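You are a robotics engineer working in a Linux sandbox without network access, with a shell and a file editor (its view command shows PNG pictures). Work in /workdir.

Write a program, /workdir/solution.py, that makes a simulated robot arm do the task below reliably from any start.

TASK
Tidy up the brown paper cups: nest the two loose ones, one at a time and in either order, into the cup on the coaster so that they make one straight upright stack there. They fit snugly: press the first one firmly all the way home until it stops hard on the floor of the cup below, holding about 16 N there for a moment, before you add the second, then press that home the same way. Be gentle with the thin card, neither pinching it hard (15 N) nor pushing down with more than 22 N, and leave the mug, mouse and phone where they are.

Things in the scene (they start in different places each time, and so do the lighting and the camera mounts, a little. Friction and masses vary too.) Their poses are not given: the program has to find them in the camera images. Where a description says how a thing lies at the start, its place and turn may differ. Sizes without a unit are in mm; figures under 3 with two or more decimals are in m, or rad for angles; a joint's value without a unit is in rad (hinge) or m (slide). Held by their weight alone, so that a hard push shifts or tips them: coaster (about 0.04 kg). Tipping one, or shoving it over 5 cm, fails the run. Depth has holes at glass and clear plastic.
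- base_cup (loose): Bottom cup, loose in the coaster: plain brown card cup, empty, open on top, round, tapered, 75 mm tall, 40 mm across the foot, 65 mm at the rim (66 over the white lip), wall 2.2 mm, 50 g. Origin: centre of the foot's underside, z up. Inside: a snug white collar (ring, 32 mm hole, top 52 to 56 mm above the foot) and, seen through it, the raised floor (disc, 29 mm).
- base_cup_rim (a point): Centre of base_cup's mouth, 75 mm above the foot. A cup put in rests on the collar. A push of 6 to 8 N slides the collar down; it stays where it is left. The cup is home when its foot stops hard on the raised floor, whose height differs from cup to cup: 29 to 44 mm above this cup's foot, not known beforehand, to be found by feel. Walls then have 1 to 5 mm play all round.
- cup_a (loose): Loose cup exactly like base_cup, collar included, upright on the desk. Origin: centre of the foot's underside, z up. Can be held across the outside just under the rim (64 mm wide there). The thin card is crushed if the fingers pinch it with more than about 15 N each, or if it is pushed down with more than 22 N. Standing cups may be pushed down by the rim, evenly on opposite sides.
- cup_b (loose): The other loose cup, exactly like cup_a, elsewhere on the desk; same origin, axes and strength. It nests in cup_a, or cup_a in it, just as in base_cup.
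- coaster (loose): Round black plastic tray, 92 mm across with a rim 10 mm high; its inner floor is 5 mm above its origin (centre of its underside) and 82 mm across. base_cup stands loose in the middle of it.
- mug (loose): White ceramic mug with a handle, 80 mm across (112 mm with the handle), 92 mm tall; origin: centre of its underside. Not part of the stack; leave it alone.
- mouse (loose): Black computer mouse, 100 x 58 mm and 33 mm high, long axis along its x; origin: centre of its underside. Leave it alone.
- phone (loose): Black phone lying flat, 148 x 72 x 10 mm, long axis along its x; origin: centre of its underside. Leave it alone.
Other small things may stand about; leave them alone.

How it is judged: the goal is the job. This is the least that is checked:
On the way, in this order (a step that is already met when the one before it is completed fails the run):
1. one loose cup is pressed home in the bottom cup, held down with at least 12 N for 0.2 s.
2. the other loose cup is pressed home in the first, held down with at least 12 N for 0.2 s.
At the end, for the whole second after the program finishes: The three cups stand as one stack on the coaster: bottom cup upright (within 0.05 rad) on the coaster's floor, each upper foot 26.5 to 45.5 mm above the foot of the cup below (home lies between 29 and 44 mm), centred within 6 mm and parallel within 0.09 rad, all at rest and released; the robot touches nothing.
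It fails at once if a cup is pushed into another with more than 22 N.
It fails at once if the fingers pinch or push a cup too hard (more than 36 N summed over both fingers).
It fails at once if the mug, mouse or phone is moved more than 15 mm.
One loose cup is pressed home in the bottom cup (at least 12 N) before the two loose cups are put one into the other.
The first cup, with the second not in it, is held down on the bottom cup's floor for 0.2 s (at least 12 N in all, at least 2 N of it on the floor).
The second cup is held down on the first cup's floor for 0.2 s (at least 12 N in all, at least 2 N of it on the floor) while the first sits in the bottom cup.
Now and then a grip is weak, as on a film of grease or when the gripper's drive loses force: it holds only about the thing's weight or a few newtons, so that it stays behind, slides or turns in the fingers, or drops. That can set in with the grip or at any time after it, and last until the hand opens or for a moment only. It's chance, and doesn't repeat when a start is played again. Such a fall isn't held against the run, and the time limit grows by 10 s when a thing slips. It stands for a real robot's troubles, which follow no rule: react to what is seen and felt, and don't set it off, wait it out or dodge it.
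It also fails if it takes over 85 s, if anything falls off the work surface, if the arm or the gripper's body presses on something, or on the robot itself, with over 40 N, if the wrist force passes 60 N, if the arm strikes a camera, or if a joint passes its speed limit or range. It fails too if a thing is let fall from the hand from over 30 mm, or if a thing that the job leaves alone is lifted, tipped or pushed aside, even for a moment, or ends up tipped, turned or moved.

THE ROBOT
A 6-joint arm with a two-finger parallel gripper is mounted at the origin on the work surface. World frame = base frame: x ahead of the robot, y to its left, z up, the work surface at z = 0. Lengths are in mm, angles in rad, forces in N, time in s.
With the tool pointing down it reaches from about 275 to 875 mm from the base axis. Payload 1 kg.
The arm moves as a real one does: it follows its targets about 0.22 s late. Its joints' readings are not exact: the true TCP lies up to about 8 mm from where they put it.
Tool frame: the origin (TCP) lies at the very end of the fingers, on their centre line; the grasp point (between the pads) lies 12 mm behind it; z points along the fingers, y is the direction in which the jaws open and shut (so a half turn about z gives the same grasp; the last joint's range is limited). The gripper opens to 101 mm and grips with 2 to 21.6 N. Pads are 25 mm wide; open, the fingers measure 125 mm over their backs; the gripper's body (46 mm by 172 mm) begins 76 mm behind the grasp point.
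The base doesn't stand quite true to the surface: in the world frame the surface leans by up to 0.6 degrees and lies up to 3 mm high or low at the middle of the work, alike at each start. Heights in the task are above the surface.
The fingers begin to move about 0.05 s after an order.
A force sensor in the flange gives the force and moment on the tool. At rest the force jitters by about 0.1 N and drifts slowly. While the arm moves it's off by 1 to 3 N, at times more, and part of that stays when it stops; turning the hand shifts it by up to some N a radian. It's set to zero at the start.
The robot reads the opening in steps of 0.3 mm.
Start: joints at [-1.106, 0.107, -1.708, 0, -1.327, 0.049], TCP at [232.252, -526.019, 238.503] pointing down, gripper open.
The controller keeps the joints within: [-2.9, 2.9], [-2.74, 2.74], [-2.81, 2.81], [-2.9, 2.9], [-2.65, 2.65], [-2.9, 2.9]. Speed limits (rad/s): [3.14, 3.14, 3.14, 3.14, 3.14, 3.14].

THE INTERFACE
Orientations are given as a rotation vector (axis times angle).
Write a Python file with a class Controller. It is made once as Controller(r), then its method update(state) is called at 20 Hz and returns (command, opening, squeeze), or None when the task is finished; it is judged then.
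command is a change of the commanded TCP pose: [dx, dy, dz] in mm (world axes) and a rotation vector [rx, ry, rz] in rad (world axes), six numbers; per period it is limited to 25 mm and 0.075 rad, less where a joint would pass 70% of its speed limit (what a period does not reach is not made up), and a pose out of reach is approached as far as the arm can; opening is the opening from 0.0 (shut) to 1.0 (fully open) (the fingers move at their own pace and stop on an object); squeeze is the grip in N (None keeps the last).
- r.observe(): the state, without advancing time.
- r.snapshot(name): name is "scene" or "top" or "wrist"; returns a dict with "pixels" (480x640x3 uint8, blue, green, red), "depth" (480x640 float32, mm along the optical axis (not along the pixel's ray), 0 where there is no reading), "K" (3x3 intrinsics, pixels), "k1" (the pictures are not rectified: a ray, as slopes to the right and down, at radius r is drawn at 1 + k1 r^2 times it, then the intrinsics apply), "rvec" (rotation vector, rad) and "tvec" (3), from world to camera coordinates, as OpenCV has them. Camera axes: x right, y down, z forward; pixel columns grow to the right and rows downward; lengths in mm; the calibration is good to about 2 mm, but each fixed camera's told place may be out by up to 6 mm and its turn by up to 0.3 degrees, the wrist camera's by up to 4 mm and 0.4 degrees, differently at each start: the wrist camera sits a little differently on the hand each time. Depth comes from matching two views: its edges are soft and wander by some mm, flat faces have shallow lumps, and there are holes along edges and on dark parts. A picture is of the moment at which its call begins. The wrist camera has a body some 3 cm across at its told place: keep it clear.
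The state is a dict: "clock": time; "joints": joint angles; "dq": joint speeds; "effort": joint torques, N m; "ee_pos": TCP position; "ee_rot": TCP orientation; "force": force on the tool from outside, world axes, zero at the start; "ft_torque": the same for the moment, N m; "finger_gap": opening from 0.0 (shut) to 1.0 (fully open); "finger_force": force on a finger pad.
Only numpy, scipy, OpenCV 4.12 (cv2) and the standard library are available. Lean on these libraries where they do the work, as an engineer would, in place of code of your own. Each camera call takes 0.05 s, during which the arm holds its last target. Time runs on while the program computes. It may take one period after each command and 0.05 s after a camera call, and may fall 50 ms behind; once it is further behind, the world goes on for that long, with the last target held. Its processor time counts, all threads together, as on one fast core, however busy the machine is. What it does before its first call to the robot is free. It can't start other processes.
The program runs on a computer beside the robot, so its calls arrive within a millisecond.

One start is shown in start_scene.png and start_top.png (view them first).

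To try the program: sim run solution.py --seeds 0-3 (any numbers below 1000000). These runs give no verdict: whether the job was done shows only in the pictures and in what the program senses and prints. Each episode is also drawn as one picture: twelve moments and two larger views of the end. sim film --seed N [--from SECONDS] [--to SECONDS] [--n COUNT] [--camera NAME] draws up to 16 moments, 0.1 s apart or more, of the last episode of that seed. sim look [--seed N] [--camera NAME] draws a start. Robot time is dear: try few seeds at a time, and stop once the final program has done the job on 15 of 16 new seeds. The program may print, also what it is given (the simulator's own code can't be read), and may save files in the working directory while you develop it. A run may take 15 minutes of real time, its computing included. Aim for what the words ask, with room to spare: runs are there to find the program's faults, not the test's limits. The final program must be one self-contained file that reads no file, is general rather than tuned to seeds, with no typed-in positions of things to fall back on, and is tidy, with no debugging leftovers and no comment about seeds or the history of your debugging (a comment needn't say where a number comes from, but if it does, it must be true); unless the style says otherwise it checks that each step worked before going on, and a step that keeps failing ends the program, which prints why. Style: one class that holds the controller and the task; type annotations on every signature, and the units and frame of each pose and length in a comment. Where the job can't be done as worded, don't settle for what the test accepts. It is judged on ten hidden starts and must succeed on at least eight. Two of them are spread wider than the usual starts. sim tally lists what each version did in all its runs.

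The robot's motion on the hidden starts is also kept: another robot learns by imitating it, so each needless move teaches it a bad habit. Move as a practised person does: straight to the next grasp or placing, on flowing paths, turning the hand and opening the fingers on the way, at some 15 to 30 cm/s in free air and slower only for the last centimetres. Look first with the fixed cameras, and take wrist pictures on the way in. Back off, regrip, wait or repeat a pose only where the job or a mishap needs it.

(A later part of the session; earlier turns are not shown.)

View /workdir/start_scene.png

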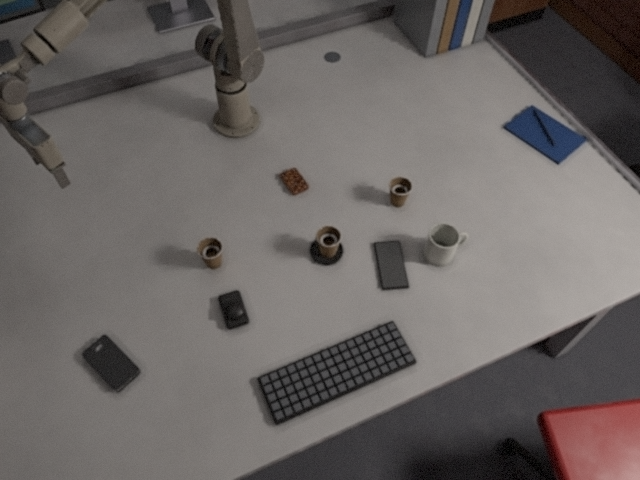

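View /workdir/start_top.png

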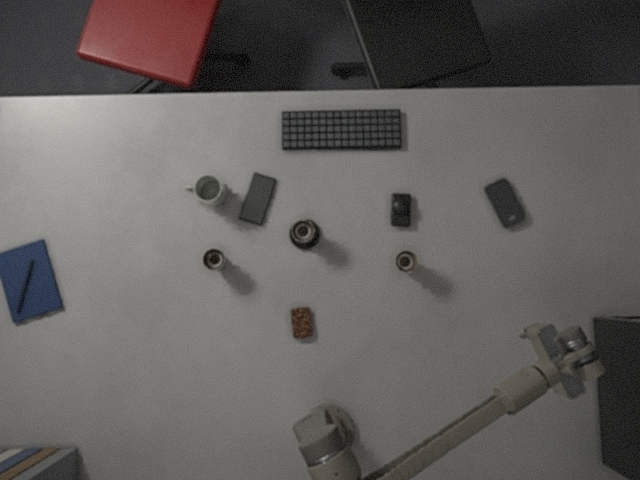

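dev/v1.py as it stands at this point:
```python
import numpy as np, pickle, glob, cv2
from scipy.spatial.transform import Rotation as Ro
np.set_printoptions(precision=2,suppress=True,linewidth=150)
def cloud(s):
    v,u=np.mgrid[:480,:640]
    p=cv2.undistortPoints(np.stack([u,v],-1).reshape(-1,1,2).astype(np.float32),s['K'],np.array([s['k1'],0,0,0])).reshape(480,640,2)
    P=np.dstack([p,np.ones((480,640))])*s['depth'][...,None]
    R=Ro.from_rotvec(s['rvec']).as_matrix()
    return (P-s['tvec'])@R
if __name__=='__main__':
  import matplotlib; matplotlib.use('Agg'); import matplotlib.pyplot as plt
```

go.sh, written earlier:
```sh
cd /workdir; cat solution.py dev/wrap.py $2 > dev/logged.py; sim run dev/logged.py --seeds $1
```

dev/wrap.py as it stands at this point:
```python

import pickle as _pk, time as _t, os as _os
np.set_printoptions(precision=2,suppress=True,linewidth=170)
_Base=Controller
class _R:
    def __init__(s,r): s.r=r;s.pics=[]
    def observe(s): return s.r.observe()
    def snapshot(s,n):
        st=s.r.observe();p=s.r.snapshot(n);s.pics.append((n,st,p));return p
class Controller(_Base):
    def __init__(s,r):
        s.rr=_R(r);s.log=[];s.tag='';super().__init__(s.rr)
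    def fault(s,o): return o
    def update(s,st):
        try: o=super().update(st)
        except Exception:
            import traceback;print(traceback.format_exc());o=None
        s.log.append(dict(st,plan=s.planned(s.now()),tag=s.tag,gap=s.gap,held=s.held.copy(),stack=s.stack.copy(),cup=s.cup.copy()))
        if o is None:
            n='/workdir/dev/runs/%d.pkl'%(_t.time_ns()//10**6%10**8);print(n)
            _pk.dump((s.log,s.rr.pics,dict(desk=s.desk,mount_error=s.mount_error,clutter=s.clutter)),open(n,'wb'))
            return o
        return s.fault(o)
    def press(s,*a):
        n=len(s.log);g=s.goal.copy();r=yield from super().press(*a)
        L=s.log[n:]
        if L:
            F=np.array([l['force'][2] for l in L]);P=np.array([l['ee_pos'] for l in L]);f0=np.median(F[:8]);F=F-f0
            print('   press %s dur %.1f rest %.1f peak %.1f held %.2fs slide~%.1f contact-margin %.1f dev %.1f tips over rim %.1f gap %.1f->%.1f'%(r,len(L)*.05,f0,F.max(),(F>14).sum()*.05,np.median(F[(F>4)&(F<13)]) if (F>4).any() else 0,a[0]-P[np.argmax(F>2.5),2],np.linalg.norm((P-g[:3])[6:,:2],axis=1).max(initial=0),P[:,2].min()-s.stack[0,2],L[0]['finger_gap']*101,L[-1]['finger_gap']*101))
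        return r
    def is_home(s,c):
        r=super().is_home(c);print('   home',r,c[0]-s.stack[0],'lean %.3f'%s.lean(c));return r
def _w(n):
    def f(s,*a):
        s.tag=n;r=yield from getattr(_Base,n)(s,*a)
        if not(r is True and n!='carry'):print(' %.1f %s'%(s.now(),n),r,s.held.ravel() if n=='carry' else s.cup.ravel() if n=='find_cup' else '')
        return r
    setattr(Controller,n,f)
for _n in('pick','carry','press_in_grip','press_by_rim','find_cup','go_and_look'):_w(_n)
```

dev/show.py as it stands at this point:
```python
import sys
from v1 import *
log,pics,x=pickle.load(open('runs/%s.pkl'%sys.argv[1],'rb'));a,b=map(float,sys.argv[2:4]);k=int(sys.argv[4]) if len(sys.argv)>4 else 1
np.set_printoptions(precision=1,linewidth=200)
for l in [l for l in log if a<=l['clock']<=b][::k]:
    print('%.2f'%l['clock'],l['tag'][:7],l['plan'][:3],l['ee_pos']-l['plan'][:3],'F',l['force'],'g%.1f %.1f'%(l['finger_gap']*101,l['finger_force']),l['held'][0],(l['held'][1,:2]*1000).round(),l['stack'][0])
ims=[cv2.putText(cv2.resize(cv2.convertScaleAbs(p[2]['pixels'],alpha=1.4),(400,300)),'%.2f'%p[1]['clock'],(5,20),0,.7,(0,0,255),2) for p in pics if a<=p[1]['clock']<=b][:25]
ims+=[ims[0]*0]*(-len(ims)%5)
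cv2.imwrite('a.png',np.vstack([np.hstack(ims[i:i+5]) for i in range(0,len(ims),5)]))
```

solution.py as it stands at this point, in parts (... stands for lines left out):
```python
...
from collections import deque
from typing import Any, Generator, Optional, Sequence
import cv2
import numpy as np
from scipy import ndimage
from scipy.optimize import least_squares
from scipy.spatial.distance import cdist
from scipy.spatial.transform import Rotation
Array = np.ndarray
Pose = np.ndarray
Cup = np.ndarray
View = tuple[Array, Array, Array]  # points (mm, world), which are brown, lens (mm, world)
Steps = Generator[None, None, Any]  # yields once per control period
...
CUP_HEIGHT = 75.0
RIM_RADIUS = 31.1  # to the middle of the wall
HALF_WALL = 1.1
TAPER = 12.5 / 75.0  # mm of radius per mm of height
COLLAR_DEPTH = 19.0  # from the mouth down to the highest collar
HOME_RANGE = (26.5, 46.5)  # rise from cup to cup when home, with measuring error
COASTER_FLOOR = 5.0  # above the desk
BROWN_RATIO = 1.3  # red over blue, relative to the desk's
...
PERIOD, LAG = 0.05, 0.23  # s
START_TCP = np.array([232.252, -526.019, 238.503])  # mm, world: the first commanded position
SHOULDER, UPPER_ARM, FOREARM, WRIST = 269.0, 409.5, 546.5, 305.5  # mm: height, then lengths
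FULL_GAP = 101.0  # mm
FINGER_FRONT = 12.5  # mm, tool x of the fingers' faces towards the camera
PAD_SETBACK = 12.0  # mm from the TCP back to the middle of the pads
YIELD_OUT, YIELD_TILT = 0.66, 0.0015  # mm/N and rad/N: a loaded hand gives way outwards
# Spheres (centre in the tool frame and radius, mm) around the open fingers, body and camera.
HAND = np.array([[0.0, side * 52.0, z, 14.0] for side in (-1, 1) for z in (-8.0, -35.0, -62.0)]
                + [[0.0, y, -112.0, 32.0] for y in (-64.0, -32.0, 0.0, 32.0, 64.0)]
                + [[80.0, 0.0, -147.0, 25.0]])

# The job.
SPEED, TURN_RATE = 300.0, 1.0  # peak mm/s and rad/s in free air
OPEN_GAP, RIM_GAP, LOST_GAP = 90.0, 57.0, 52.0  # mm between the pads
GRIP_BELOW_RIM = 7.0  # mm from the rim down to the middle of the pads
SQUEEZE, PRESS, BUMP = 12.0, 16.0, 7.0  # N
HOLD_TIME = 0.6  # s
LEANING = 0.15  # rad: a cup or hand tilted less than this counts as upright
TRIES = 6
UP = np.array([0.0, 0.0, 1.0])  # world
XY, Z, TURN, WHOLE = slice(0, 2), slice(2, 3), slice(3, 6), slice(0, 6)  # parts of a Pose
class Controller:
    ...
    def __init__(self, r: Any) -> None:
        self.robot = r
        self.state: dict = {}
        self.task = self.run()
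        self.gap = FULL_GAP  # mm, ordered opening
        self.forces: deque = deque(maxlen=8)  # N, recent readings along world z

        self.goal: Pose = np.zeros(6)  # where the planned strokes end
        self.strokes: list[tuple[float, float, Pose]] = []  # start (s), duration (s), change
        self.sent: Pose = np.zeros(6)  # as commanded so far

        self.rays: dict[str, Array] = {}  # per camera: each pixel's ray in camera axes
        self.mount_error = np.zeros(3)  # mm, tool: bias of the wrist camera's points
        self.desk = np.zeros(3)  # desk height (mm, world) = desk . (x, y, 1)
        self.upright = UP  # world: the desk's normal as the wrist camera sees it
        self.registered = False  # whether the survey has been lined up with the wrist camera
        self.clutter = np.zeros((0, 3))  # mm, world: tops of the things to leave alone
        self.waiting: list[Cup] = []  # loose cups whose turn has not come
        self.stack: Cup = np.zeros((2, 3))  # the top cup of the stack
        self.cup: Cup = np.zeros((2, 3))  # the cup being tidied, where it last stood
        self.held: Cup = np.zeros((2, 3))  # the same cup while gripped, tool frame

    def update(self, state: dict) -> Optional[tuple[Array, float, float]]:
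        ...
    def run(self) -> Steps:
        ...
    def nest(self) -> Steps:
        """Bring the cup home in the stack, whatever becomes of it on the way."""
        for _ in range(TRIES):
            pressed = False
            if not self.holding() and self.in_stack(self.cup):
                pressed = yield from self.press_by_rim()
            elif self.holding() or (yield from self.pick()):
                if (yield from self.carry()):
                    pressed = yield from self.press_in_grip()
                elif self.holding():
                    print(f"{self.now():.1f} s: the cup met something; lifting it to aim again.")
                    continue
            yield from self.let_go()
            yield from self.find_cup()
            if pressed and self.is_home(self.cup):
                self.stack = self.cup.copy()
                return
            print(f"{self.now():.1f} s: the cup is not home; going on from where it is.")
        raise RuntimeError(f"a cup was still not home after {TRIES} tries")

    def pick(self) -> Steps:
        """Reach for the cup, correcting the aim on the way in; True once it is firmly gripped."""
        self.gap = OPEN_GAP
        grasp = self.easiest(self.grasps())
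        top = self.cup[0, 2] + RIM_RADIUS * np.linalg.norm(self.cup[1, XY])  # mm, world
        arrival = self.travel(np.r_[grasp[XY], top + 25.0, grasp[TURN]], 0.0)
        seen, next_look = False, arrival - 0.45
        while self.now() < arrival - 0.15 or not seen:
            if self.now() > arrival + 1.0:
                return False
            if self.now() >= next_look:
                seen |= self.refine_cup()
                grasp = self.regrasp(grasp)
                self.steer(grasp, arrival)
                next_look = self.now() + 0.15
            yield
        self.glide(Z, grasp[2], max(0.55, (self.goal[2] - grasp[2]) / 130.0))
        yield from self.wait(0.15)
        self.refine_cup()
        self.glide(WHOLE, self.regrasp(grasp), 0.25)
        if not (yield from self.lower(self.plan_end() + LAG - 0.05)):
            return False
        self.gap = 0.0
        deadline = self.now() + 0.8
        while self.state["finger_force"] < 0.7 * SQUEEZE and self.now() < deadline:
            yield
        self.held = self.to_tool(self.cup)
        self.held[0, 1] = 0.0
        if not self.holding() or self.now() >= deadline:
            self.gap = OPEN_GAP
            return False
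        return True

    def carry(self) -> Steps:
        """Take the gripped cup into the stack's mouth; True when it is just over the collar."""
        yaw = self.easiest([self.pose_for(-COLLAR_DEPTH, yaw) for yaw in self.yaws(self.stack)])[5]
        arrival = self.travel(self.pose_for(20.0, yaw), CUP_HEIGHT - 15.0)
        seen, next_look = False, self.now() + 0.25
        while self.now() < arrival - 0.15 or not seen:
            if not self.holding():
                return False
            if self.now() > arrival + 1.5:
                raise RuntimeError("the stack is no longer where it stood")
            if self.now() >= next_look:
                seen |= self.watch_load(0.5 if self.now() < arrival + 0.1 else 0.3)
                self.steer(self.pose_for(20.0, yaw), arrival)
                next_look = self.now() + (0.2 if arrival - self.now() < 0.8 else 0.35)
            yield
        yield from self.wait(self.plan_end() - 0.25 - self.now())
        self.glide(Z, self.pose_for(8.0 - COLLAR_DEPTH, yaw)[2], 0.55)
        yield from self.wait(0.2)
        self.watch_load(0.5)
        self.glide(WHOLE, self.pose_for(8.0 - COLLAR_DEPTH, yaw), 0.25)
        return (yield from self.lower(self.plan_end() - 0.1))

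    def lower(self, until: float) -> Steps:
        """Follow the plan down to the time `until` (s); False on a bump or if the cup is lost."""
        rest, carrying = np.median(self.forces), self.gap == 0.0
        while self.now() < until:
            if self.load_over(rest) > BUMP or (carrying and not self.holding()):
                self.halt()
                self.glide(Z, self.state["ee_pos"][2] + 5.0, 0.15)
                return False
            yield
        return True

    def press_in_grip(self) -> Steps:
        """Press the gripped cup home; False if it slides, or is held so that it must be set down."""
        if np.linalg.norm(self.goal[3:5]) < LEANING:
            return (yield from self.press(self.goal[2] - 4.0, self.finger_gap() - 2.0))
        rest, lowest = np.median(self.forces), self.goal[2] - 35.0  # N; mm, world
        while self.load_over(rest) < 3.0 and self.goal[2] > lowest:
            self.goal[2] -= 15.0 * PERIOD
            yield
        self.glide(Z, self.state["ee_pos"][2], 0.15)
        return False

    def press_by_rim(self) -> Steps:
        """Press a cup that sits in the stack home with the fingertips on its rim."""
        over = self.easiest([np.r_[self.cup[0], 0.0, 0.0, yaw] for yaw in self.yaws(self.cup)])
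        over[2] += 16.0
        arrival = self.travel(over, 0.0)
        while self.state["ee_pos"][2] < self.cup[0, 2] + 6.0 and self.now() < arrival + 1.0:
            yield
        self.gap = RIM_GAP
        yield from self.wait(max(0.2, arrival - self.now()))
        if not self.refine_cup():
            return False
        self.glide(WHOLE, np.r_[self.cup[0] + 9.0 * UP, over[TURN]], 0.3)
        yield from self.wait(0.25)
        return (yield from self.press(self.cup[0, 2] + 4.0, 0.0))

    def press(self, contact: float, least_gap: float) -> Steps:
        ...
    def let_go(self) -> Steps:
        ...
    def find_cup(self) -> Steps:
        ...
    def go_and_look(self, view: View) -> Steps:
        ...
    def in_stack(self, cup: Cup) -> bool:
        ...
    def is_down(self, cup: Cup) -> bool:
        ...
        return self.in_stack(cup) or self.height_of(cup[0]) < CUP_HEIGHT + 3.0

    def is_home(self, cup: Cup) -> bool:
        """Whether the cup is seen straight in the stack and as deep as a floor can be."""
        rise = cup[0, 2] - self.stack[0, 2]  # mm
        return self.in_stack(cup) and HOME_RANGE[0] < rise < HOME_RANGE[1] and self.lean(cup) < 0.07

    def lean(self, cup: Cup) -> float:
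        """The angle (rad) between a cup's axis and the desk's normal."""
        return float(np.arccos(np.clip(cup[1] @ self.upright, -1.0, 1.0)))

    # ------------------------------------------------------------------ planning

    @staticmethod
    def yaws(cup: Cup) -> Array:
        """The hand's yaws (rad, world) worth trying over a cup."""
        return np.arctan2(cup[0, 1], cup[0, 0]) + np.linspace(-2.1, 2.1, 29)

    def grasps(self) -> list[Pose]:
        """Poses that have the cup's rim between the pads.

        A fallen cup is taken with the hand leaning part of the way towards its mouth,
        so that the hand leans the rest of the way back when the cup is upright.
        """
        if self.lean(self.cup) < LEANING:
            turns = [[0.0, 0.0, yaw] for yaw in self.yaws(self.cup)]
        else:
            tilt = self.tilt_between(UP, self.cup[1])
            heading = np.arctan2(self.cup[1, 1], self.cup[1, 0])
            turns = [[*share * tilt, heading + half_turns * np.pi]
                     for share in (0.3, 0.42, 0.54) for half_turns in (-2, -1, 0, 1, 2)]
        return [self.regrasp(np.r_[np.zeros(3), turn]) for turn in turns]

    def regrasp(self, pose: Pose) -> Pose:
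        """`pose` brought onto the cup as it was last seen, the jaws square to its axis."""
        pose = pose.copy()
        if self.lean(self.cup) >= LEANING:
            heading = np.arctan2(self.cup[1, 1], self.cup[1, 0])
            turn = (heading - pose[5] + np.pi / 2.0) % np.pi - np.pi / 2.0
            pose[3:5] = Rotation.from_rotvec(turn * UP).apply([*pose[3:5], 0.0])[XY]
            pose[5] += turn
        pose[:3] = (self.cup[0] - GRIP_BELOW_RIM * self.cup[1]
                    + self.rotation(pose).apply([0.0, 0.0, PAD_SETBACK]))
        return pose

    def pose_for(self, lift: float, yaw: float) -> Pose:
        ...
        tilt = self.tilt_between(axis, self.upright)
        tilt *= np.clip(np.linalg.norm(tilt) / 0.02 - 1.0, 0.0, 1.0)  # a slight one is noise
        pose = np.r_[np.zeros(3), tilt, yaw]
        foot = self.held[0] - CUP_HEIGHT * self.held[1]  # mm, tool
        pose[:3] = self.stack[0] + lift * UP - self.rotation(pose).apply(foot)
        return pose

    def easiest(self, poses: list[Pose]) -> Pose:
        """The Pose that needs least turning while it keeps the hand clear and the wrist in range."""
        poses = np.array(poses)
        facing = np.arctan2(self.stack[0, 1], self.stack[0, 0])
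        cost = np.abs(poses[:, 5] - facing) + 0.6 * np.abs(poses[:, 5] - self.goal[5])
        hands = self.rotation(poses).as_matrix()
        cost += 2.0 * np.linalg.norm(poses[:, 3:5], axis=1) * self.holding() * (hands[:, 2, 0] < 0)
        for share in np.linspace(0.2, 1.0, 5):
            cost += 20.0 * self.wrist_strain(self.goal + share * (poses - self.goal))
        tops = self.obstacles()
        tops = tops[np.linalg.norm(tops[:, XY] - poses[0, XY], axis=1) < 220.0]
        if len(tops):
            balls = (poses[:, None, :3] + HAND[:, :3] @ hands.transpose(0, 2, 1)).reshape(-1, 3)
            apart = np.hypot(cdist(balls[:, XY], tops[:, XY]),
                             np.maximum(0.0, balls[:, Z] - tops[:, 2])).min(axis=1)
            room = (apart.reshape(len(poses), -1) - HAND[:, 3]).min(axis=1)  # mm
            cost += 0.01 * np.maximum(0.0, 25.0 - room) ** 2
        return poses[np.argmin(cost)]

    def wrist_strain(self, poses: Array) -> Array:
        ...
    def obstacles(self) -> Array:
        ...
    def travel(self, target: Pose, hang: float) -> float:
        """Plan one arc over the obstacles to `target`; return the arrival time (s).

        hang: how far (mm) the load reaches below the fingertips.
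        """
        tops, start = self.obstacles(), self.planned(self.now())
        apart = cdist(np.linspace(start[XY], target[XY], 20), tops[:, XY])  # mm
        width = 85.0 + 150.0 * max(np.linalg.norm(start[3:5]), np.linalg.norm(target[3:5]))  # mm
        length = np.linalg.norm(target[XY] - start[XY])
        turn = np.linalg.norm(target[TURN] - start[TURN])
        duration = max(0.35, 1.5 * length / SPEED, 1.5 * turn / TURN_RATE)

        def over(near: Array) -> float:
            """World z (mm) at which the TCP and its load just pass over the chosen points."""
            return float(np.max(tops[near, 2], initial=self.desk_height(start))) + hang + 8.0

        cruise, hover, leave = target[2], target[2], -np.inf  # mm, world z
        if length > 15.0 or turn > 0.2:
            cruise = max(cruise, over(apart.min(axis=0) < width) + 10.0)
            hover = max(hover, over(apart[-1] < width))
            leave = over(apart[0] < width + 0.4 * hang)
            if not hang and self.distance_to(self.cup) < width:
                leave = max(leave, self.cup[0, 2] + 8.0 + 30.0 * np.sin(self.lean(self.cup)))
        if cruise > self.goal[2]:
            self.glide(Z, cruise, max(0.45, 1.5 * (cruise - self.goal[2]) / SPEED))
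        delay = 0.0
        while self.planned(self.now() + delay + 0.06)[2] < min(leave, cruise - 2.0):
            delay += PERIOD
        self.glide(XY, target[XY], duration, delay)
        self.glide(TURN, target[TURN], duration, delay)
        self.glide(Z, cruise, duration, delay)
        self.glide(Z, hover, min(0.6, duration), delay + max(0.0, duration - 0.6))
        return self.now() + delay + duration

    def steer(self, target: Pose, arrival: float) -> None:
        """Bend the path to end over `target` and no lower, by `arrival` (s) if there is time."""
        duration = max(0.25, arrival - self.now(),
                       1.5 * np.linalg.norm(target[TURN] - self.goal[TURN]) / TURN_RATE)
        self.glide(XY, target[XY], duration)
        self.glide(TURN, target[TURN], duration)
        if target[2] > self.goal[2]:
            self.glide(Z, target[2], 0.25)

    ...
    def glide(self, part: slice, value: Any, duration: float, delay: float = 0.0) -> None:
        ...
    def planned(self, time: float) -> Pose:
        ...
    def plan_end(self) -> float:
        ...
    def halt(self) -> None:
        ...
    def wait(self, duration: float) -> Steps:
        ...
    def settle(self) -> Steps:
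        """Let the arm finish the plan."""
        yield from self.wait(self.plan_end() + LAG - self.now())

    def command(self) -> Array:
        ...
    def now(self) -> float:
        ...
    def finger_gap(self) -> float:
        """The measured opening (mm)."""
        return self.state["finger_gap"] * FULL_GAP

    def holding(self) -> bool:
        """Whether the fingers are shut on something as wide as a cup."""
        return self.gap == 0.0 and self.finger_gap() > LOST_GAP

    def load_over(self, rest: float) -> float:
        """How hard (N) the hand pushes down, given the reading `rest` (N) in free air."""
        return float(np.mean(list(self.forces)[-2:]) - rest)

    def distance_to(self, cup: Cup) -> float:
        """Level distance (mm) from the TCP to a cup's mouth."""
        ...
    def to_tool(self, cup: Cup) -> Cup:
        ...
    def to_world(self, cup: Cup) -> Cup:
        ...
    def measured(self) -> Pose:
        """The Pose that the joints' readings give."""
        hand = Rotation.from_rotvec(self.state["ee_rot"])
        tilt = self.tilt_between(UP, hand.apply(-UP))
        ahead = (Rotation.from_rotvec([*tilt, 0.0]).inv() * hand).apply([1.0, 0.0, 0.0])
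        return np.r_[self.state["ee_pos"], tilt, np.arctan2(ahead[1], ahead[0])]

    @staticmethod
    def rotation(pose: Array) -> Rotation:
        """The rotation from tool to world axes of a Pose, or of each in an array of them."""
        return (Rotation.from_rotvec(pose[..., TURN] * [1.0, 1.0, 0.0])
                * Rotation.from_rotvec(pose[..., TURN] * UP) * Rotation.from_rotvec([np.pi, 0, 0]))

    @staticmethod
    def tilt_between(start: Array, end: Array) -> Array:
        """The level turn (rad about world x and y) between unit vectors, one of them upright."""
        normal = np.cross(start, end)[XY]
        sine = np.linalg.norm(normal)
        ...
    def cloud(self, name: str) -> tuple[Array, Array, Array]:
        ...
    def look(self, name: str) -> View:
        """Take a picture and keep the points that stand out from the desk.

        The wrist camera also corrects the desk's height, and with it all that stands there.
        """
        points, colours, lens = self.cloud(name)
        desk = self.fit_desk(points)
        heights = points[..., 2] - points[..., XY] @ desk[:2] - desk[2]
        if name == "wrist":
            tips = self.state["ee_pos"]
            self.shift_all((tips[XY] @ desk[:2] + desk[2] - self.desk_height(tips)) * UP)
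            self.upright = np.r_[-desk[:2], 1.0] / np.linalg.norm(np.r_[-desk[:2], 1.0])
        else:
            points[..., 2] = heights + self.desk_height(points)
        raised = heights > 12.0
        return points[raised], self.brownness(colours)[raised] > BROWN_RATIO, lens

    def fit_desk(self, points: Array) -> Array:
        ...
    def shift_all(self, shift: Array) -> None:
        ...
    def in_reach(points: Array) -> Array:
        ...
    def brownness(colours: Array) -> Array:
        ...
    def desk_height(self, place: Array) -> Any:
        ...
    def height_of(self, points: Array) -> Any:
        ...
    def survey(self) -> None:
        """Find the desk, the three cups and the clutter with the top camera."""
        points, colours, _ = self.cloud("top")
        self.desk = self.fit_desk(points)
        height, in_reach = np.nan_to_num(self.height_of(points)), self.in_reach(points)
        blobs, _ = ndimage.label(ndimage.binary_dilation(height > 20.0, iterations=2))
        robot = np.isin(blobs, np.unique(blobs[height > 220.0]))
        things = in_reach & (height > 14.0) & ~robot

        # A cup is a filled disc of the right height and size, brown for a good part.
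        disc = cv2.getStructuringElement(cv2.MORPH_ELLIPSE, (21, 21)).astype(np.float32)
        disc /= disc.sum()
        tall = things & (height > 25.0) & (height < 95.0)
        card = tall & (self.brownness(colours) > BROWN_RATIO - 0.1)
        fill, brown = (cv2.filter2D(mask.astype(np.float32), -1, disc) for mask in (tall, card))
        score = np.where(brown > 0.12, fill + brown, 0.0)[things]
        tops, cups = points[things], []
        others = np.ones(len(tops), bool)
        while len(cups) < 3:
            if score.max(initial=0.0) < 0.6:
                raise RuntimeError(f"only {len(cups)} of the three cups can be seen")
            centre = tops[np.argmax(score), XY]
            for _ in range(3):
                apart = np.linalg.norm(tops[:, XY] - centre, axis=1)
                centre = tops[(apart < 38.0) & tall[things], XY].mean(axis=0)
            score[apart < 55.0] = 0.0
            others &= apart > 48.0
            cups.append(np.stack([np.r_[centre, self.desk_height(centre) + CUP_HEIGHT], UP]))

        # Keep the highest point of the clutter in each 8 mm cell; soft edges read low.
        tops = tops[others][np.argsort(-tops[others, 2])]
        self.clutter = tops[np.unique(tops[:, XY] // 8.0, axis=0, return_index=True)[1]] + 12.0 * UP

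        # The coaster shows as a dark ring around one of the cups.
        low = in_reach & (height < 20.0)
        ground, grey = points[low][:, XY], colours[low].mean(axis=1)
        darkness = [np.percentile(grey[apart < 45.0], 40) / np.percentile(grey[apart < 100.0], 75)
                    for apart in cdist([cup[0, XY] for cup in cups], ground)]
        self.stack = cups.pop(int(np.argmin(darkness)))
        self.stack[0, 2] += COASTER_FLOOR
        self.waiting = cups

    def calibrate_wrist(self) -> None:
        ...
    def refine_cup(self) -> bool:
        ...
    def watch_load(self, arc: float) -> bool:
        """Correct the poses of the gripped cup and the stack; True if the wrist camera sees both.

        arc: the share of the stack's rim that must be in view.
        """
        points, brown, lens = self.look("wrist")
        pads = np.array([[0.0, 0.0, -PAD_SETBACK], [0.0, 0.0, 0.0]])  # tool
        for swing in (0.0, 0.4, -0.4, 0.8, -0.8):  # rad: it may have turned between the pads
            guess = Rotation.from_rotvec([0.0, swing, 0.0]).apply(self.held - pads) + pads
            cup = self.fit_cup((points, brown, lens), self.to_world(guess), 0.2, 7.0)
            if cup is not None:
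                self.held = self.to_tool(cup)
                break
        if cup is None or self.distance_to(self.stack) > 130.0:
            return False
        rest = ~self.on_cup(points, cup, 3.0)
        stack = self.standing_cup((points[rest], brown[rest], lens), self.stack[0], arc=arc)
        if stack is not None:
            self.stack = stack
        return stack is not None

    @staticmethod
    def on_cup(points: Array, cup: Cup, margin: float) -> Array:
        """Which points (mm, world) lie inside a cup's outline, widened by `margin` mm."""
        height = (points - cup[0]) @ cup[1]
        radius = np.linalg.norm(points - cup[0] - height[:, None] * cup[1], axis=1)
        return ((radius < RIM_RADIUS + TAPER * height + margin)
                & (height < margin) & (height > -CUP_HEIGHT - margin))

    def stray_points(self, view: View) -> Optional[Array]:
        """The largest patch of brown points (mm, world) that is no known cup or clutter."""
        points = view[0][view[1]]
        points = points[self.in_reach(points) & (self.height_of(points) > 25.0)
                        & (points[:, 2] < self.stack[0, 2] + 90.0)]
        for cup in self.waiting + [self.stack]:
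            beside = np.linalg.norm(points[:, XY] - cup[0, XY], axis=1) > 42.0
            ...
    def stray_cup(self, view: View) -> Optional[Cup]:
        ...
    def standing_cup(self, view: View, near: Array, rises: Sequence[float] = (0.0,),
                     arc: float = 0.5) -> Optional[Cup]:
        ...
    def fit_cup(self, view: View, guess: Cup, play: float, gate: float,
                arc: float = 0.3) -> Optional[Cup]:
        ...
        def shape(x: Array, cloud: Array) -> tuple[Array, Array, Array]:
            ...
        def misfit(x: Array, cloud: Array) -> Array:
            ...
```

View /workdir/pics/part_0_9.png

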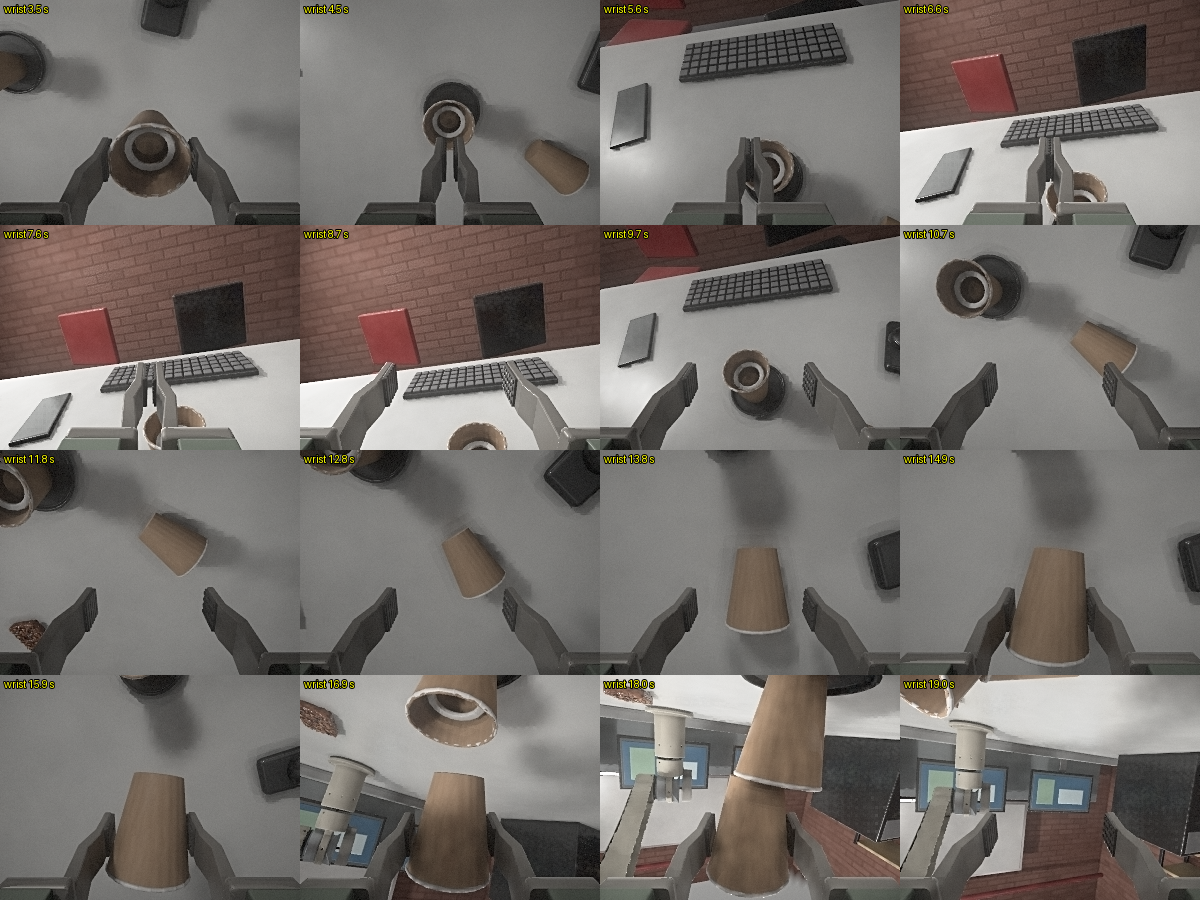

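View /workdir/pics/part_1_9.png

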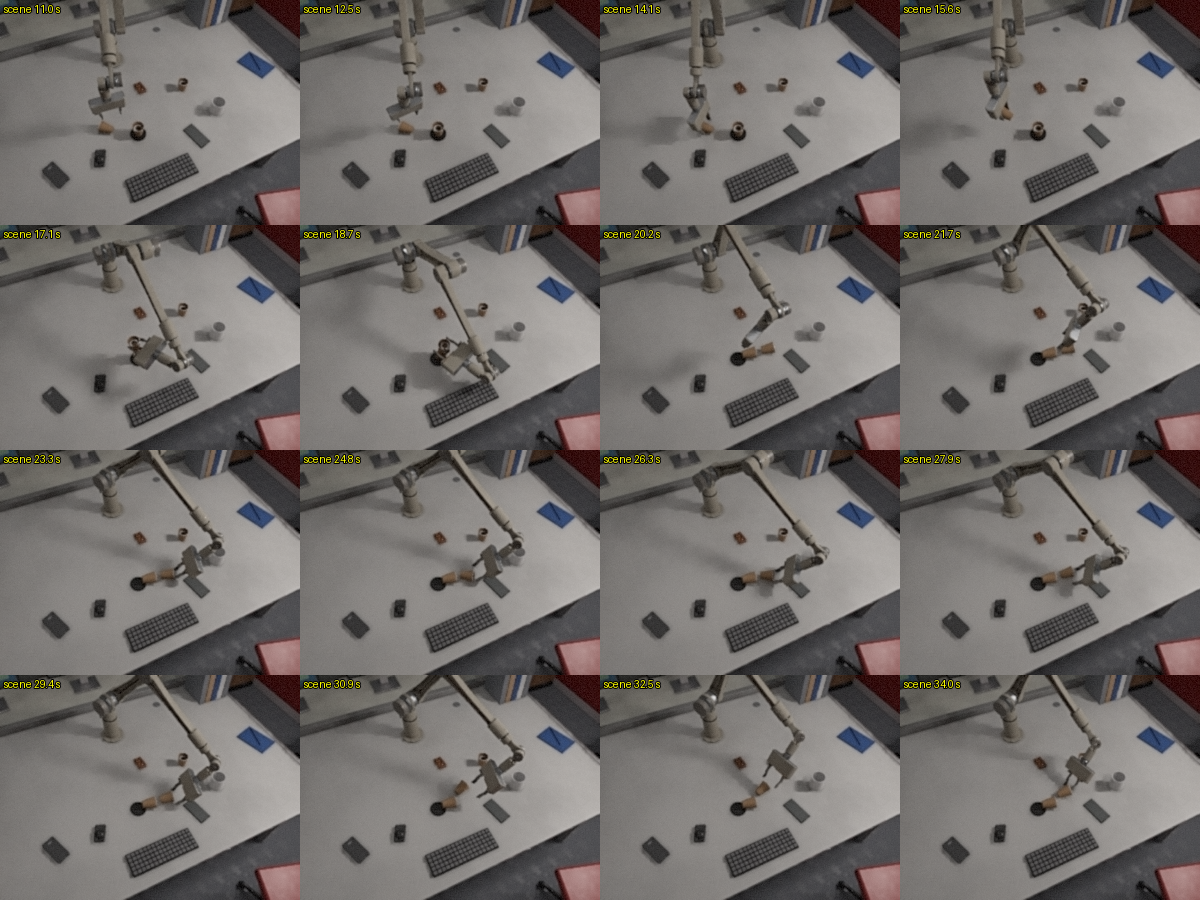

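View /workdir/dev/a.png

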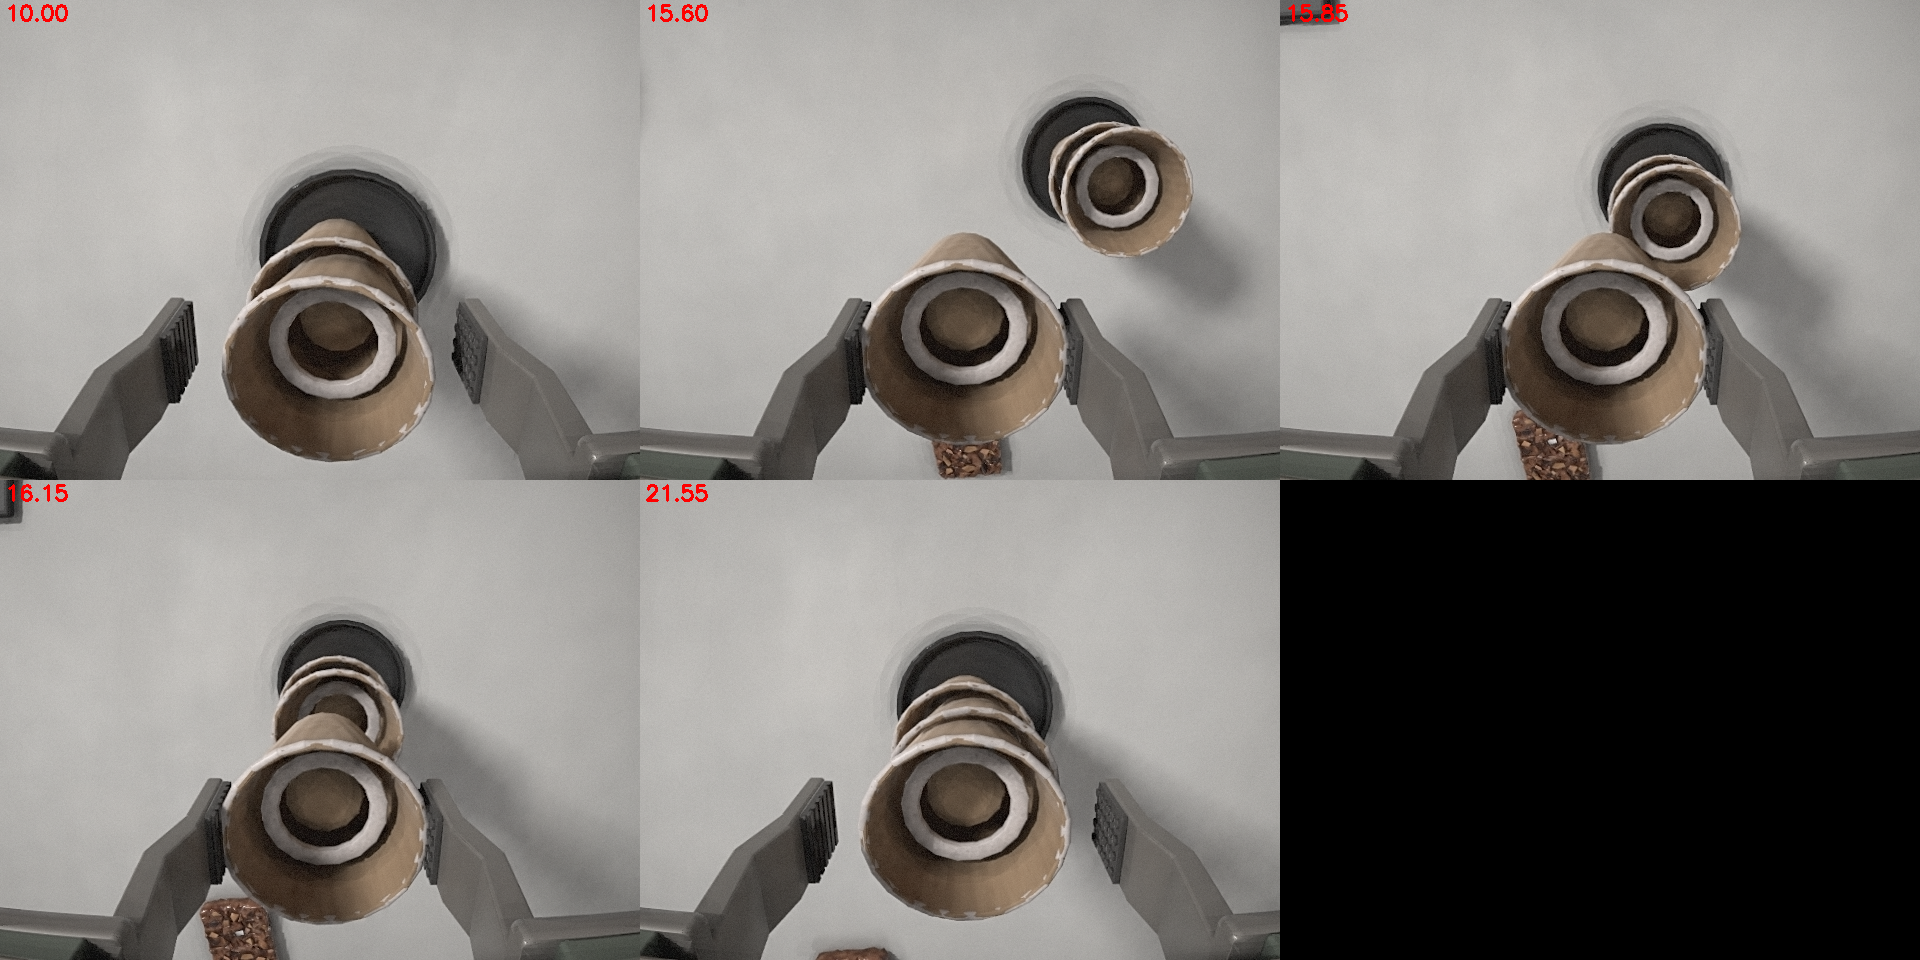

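```bash
cd /workdir/dev; rm runs/156*; cat > floor.py <<'E'
import sys;sys.path.insert(0,'..')
from v1 import *
import solution as S
np.set_printoptions(precision=1)
class R:
    def observe(s):return s.st
    def snapshot(s,n):return s.d[n]
def load(f):
    log,pics,x=pickle.load(open(f,'rb'))
    for n,st,s in pics: s['depth']=s['depth'].astype(np.float32)/(10 if s['depth'].dtype==np.uint16 else 1)
    return log,pics,x
if __name__=='__main__':
  for f in (sys.argv[1:] or sorted(glob.glob('runs/*.pkl'))):
    log,pics,x=load(f);r=R();c=S.Controller(r);c.desk=x['desk'];c.mount_error=x['mount_error'];out=[];fl=[]
    for n,st,s in pics[2:]:
        tag=[l for l in log if l['clock']<st['clock']-1e-6][-1]['tag'];l=[l for l in log if l['clock']<=st['clock']+1e-6][-1]
        if n!='wrist':continue
        r.st=st;r.d={n:s}
        if tag=='carry' and np.linalg.norm(st['ee_pos'][:2]-l['stack'][0,:2])<130:
            P=c.cloud(n)[0].reshape(-1,3)-l['stack'][0];q=P[(np.linalg.norm(P[:,:2],axis=1)<11)&(P[:,2]<-26)&(P[:,2]>-50),2]
            if len(q)>30: fl.append(75+np.median(q))
        if tag=='find_cup':
            l0=[l for l in log if l['clock']<st['clock']-1e-6][-1]
            out.append('floor %.1f rise %.1f'%(np.median(fl) if fl else -1,(l['stack'][0,2] if l['stack'][0,2]>l0['stack'][0,2]+10 else l['cup'][0,2])-l0['stack'][0,2]))
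            if l['stack'][0,2]>l0['stack'][0,2]+10: fl=[]
    print(f,out)
E
python3 floor.py
```

```text
runs/15456070.pkl []
runs/15459693.pkl []
runs/15459777.pkl []
runs/15478756.pkl []
runs/15494034.pkl []
runs/15502673.pkl []
```

```bash
cd /workdir/dev; python3 - <<'E'
s=open('floor.py').read()
a=s.index("    for n,st,s in pics[2:]:")
s=s[:a]+'''    for n,st,s in pics[2:]:
        l=[l for l in log if l['clock']<=st['clock']+1e-6][-1]
        if n!='wrist':continue
        r.st=st;r.d={n:s}
        if l['tag']=='carry' and np.linalg.norm(st['ee_pos'][:2]-l['stack'][0,:2])<130:
            P=c.cloud(n)[0].reshape(-1,3)-l['stack'][0];q=P[(np.linalg.norm(P[:,:2],axis=1)<11)&(P[:,2]<-26)&(P[:,2]>-50),2]
            if len(q)>30: fl.append(round(75+float(np.median(q)),1))
    z=np.array([l['stack'][0,2] for l in log[5:]]);d=np.diff(z)
    print(f,'floors seen',fl,'rises',d[d>20])
'''
open('floor.py','w').write(s)
E
python3 floor.py
```

```text
runs/15456070.pkl floors seen [44.1, 44.0, 43.5, 40.7, 40.5] rises [43.6 40.6]
runs/15459693.pkl floors seen [37.9, 37.5, 37.3, 35.4, 35.6] rises [37.1 35.5]
runs/15459777.pkl floors seen [30.0, 30.1, 34.4, 34.8] rises [29.7 34.4]
runs/15478756.pkl floors seen [36.4, 36.7, 33.6, 33.4, 33.3] rises [38.  31.2]
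runs/15494034.pkl floors seen [42.1, 41.9, 34.9, 35.0] rises [41.8 35.1]
runs/15502673.pkl floors seen [36.9, 36.5, 38.5, 38.6, 38.5] rises [36.2 38.1]
```

```bash
cd /workdir; python3 - <<'E'
s=open('solution.py').read()
def rep(a,b,n=1):
    global s
    assert s.count(a)==n,(a,s.count(a)); s=s.replace(a,b)
# seating check
rep("""            pressed = False
            if not self.holding() and self.in_stack(self.cup):
""","""            pressed, by_rim = False, not self.holding() and self.in_stack(self.cup)
            if by_rim:
""")
rep("""            if pressed and self.is_home(self.cup):
                self.stack = self.cup.copy()
""","""            if pressed and self.is_home(self.cup) and (by_rim or not self.is_wedged(self.cup)):
                self.stack, self.floors = self.cup.copy(), []
""")
rep('''    def lean(self''','''    def is_wedged(self, cup: Cup) -> bool:
        """Whether the cup has stopped askew or short of the floor that was seen in the stack."""
        short = cup[0, 2] - self.stack[0, 2] - np.median(self.floors) if self.floors else 0.0  # mm
        return bool(short > 1.0 or self.lean(cup) > 0.035)

    def lean(self''')
rep("""        self.cup: Cup =""","""        self.floors: list[float] = []  # mm above that cup's foot: sightings of its floor
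        self.cup: Cup =""")
# watch_load
a=s.index("        points, brown, lens = self.look(\"wrist\")\n        pads"); b=s.index("    @staticmethod\n    def on_cup")
s=s[:a]+'''        points, brown, lens = self.look("wrist")
        cup = self.gripped_cup((points, brown, lens))
        if cup is None:
            return False
        self.held = self.to_tool(cup)
        if self.distance_to(self.stack) > 130.0:
            return False
        rest = ~self.on_cup(points, cup, 3.0)
        stack = self.standing_cup((points[rest], brown[rest], lens), self.stack[0], arc=arc)
        if stack is None:
            return False
        self.stack = stack
        x, y, z = (points[rest] - stack[0] + CUP_HEIGHT * stack[1]).T  # mm from its foot
        floor = z[(np.hypot(x, y) < 11.0) & (z > HOME_RANGE[0]) & (z < HOME_RANGE[1])]
        if len(floor) > 60:
            self.floors.append(float(np.median(floor)))
        return True

    def gripped_cup(self, view: View) -> Optional[Cup]:
        """The cup between the pads in a wrist view, where it may have slid or turned."""
        pads = np.array([[0.0, 0.0, -PAD_SETBACK], [0.0, 0.0, 0.0]])  # tool
        for swing in (0.0, 0.4, -0.4, 0.8, -0.8):  # rad about tool y
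            guess = Rotation.from_rotvec([0.0, swing, 0.0]).apply(self.held - pads) + pads
            cup = self.fit_cup(view, self.to_world(guess), 0.2, 7.0)
            if cup is not None:
                mouth = self.to_tool(cup)[0] - pads[0]  # mm, tool axes
                if np.linalg.norm(mouth) < 19.0 and abs(mouth[1]) < 4.0:
                    return cup
        return None

'''+s[b:]
# carry waits
rep("""        yield from self.wait(self.plan_end() - 0.25 - self.now())
        self.glide(Z, self.pose_for(8.0 - COLLAR_DEPTH, yaw)[2], 0.55)
        yield from self.wait(0.2)
        self.watch_load(0.5)
""","""        if self.tilted():
            yield from self.settle()
            self.watch_load(0.3)
            self.steer(self.pose_for(20.0, yaw), 0.0)
        if not (yield from self.lower(self.plan_end() - 0.25)):
            return False
        self.glide(Z, self.pose_for(8.0 - COLLAR_DEPTH, yaw)[2], 0.55)
        if not (yield from self.lower(self.now() + 0.2)):
            return False
        self.watch_load(0.5)
""")
rep("""        while self.now() < until:
            if self.load_over""","""        while self.now() < until - 1e-6:
            if self.load_over""")
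rep("if np.linalg.norm(self.goal[3:5]) < LEANING:","if not self.tilted():")
rep('''    def load_over(''','''    def tilted(self) -> bool:
        """Whether the plan ends with the hand well off the vertical."""
        return bool(np.linalg.norm(self.goal[3:5]) > LEANING)

    def load_over(''')
rep("""        self.glide(Z, grasp[2], max(""","""        if self.tilted():
            yield from self.settle()
        self.glide(Z, grasp[2], max(""")
rep("""        arrival = self.travel(over, 0.0)
        while self.state["ee_pos"][2] < self.cup[0, 2] + 6.0 and self.now() < arrival + 1.0:
            yield
        self.gap = RIM_GAP
        yield from self.wait(max(0.2, arrival - self.now()))
""","""        arrival = self.travel(over, 0.0)
        while self.state["ee_pos"][2] < self.cup[0, 2] + 12.0 and self.now() < arrival + 1.0:
            yield
        self.gap = RIM_GAP
        yield from self.settle()
""")
rep('''        """Let the arm finish the plan."""
        yield from self.wait(self.plan_end() + LAG - self.now())
''','''        """Let the arm finish the plan, and make up what its joints' speed limit has cut off."""
        yield from self.wait(self.plan_end() + LAG - self.now())
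        short = self.sent - self.measured()
        short[5] = (short[5] + np.pi) % (2.0 * np.pi) - np.pi
        if np.linalg.norm(short[:3]) > 10.0 or np.linalg.norm(short[TURN]) > 0.04:
            goal = self.goal
            self.sent = self.sent - short
            self.halt()
            self.glide(WHOLE, goal, 0.5)
            yield from self.wait(0.5 + LAG)
''')
# turn time
rep("SPEED, TURN_RATE = 300.0, 1.0  # peak mm/s and rad/s in free air","SPEED = 300.0  # peak mm/s in free air\nTURN_RATES = np.array([0.75, 0.75, 1.0])  # peak rad/s of tilt and yaw")
rep("""        turn = np.linalg.norm(target[TURN] - start[TURN])
        duration = max(0.35, 1.5 * length / SPEED, 1.5 * turn / TURN_RATE)""","""        turn = np.linalg.norm((target[TURN] - start[TURN]) / TURN_RATES)  # s at the peak rates
        duration = max(0.35, 1.5 * length / SPEED, 1.5 * turn)""")
rep("1.5 * np.linalg.norm(target[TURN] - self.goal[TURN]) / TURN_RATE)","1.5 * np.linalg.norm((target[TURN] - self.goal[TURN]) / TURN_RATES))")
# grasp choice
rep("grasp = self.easiest(self.grasps())","grasp = self.choose_grasp()")
a=s.index("    def grasps(self)"); b=s.index("    def regrasp(")
s=s[:a]+'''    def choose_grasp(self) -> Pose:
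        """The easiest Pose that has the cup's rim between the pads.

        A fallen cup is taken with the hand leaning about half way towards its mouth, so that
        the hand leans the rest of the way back when the cup is upright; if it can be, with
        the camera on the mouth's side, from where it will look down into the stack.
        """
        if self.lean(self.cup) < LEANING:
            turns, cost = [[0.0, 0.0, yaw] for yaw in self.yaws(self.cup)], 0.0
        else:
            tilt = self.tilt_between(UP, self.cup[1])
            heading = np.arctan2(self.cup[1, 1], self.cup[1, 0])
            options = [(share, flips) for share in (0.35, 0.5, 0.62) for flips in range(-2, 3)]
            turns = [[*share * tilt, heading + flips * np.pi] for share, flips in options]
            cost = np.array([4.0 * abs(share - 0.5) + flips % 2 * (5.0 - 5.0 * share)
                             for share, flips in options])
        return self.easiest([self.regrasp(np.r_[np.zeros(3), turn]) for turn in turns], cost)

'''+s[b:]
rep('''    def easiest(self, poses: list[Pose]) -> Pose:
        """The Pose that needs least turning while it keeps the hand clear and the wrist in range."""
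''','''    def easiest(self, poses: list[Pose], handicap: Any = 0.0) -> Pose:
        """The Pose that needs least turning while it keeps the hand clear and the wrist in range.

        handicap: a cost for each Pose, in rad of turning.
        """
''')
rep("cost = np.abs(poses[:, 5] - facing) + 0.6","cost = handicap + np.abs(poses[:, 5] - facing) + 0.6")
rep("""        cost += 2.0 * np.linalg.norm(poses[:, 3:5], axis=1) * self.holding() * (hands[:, 2, 0] < 0)
""","")
# white balance
rep("self.brownness(colours)[raised] > BROWN_RATIO, lens","self.brownness(name, colours, heights)[raised] > BROWN_RATIO, lens")
rep("self.brownness(colours) > BROWN_RATIO - 0.1",'self.brownness("top", colours, self.height_of(points)) > BROWN_RATIO - 0.1')
rep('''    @staticmethod
    def brownness(colours: Array) -> Array:
        """Each pixel's red over blue, relative to most of the picture."""
        ratio = (colours[..., 2] + 2.0) / (colours[..., 0] + 2.0)
        return ratio / np.median(ratio[::8, ::8])
''','''    def brownness(self, name: str, colours: Array, heights: Array) -> Array:
        """Each pixel's red over blue, relative to the desk's; `heights` (mm) are above the desk."""
        ratio = (colours[..., 2] + 2.0) / (colours[..., 0] + 2.0)
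        desk = ratio[::5, ::5][np.abs(heights[::5, ::5]) < 5.0]
        if len(desk) > 200:
            self.white[name] = float(np.median(desk))
        return ratio / self.white.get(name, 1.0)
''')
rep("""        self.mount_error = np.zeros(3)""","""        self.white: dict[str, float] = {}  # per camera: the desk's red over blue
        self.mount_error = np.zeros(3)""")
open('solution.py','w').write(s)

s=open('dev/wrap.py').read()
rep("""            _pk.dump((s.log,s.rr.pics,dict(desk=s.desk,mount_error=s.mount_error,clutter=s.clutter)),open(n,'wb'))
""","""            _pk.dump((s.log,[],dict(desk=s.desk,mount_error=s.mount_error,clutter=s.clutter)),open(n,'wb'))
            for i in range(0,len(s.rr.pics),25): _pk.dump(s.rr.pics[i:i+25],open(n+'.%03d'%i,'wb'))
""")
rep("'lean %.3f'%s.lean(c))","'lean %.3f'%s.lean(c),'floors',np.array(s.floors),'wedged',s.is_wedged(c))")
open('dev/wrap.py','w').write(s)
s=open('dev/v1.py').read().split("if __name__")[0]+'''def load(f):
    log,pics,x=pickle.load(open(f,'rb'))
    for g in sorted(glob.glob(f+'.*')): pics+=pickle.load(open(g,'rb'))
    return log,pics,x
'''
open('dev/v1.py','w').write(s)
s=open('dev/show.py').read();rep("pickle.load(open('runs/%s.pkl'%sys.argv[1],'rb'))","load('runs/%s.pkl'%sys.argv[1])");open('dev/show.py','w').write(s)
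E
mv dev/runs/* dev/old; cat > dev/f_drop2.py <<'E'
def _fault(s,o):
    # each cup dropped once: the first early in the carry, the second late
    n=len(s.waiting);d=s.__dict__.setdefault('t0',{})
    if s.tag=='carry' and n not in d and (s.distance_to(s.cup)>45 if n else s.distance_to(s.stack)<170 and s.distance_to(s.cup)>25): d[n]=s.now();print('DROP',s.now())
    if n in d and s.now()<d[n]+.15: return o[0],.70,o[2]
    return o
Controller.fault=_fault
E
bash dev/go.sh 9-12 dev/f_drop2.py
```

```text
seed 9: ran (17.77 s, 0.37 s of it while the program computed)
  peaks (forces smoothed over 0.04 s; joint_speed as a share of its limit): {'wrist_N': 2.36, 'joint_speed': 0.28}
  printed:
    DROP 3.35
     3.8 carry False [ -1.21  -0.14 -18.09  -0.02  -0.01  -1.  ]
     5.2 go_and_look None 
     5.6 find_cup None [ 495.59 -366.81   34.2    -0.23   -0.96    0.16]
    5.6 s: the cup is not home; going on from where it is.
    Stopped: the stack is no longer where it stood.
    /workdir/dev/runs/15878143.pkl
seed 10: ran (1.35 s)
  peaks (forces smoothed over 0.04 s; joint_speed as a share of its limit): {'wrist_N': 0.36, 'joint_speed': 0.0}
  printed:
    Stopped: only 2 of the three cups can be seen.
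    /workdir/dev/runs/15842101.pkl
seed 11: ran (33.66 s, 0.06 s of it while the program computed)
  peaks (forces smoothed over 0.04 s; joint_speed as a share of its limit): {'wrist_N': 16.44, 'joint_speed': 0.4}
  printed:
    DROP 3.9083
     4.4 carry False [ -0.3   -0.17 -17.87  -0.02  -0.01  -1.  ]
     5.0 find_cup None [ 566.16 -354.69   37.49    0.98    0.03    0.18]
    5.0 s: the cup is not home; going on from where it is.
     11.8 carry True [  5.23  -0.27 -16.53   0.65   0.    -0.76]
     12.8 press_in_grip False 
     13.2 find_cup None [477.86  96.4  136.88  -0.     0.     1.  ]
    13.2 s: the cup is not home; going on from where it is.
       press True dur 3.6 rest 0.3 peak 16.1 held 1.05s slide~6.2 contact-margin 3.5 dev 2.4 tips over rim 42.6 gap 56.9->56.9
     19.0 press_by_rim True 
     19.2 find_cup None [476.52  97.27 123.13  -0.03   0.01   1.  ]
       home True [-0.57 -0.45 43.1 ] lean 0.017 floors [] wedged False
    DROP 21.5083
     22.0 carry False [ -0.93  -0.07 -18.26  -0.02   0.01  -1.  ]
     23.4 find_cup None [453.29 187.67  74.15  -0.02   0.01   1.  ]
    23.4 s: the cup is not home; going on from where it is.
     27.8 carry True [ -1.46  -0.12 -17.47  -0.02   0.01  -1.  ]
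       press True dur 3.7 rest 0.0 peak 16.1 held 0.95s slide~6.7 contact-margin 6.3 dev 2.8 tips over rim 21.5 gap 63.2->63.2
     31.5 press_in_grip True 
     31.9 find_cup None [476.73  94.88 162.79  -0.02  -0.     1.  ]
       home True [-1.18 -1.41 39.93] lean 0.007 floors [39.76 39.7  40.17 39.99 39.85 40.34] wedged False
    Done: three cups stand in one stack.
    /workdir/dev/runs/15905955.pkl
seed 12: ran (31.65 s, 0.2 s of it while the program computed)
  peaks (forces smoothed over 0.04 s; joint_speed as a share of its limit): {'wrist_N': 14.66, 'joint_speed': 0.34}
  printed:
    DROP 3.9583
     4.4 carry False [ -0.48  -0.21 -18.04  -0.02  -0.01  -1.  ]
     4.8 find_cup None [ 497.32 -226.44   77.43   -0.01   -0.      1.  ]
    4.8 s: the cup is not home; going on from where it is.
     8.8 carry True [ -1.04  -0.27 -18.2   -0.02  -0.01  -1.  ]
       press True dur 5.0 rest -0.2 peak 15.5 held 1.20s slide~6.5 contact-margin 5.1 dev 1.9 tips over rim 13.3 gap 64.1->64.1
     13.8 press_in_grip True 
     14.1 find_cup None [585.23 122.85 114.37  -0.02  -0.01   1.  ]
       home True [-1.21 -0.5  32.13] lean 0.005 floors [32.26 32.25] wedged False
    DROP 16.6583
     17.1 carry False [ -1.52  -0.75 -10.29  -0.     0.01  -1.  ]
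     19.4 go_and_look None 
     19.8 find_cup None [450.58 263.25  31.8   -0.79   0.6    0.15]
    19.8 s: the cup is not home; going on from where it is.
    Stopped: the stack is no longer where it stood.
    /workdir/dev/runs/15885896.pkl
seed 9 drawn, picture: /workdir/pics/film_24_9.png
seed 11 drawn, picture: /workdir/pics/film_24_11.png
seed 12 drawn, picture: /workdir/pics/film_24_12.png
4 run
```

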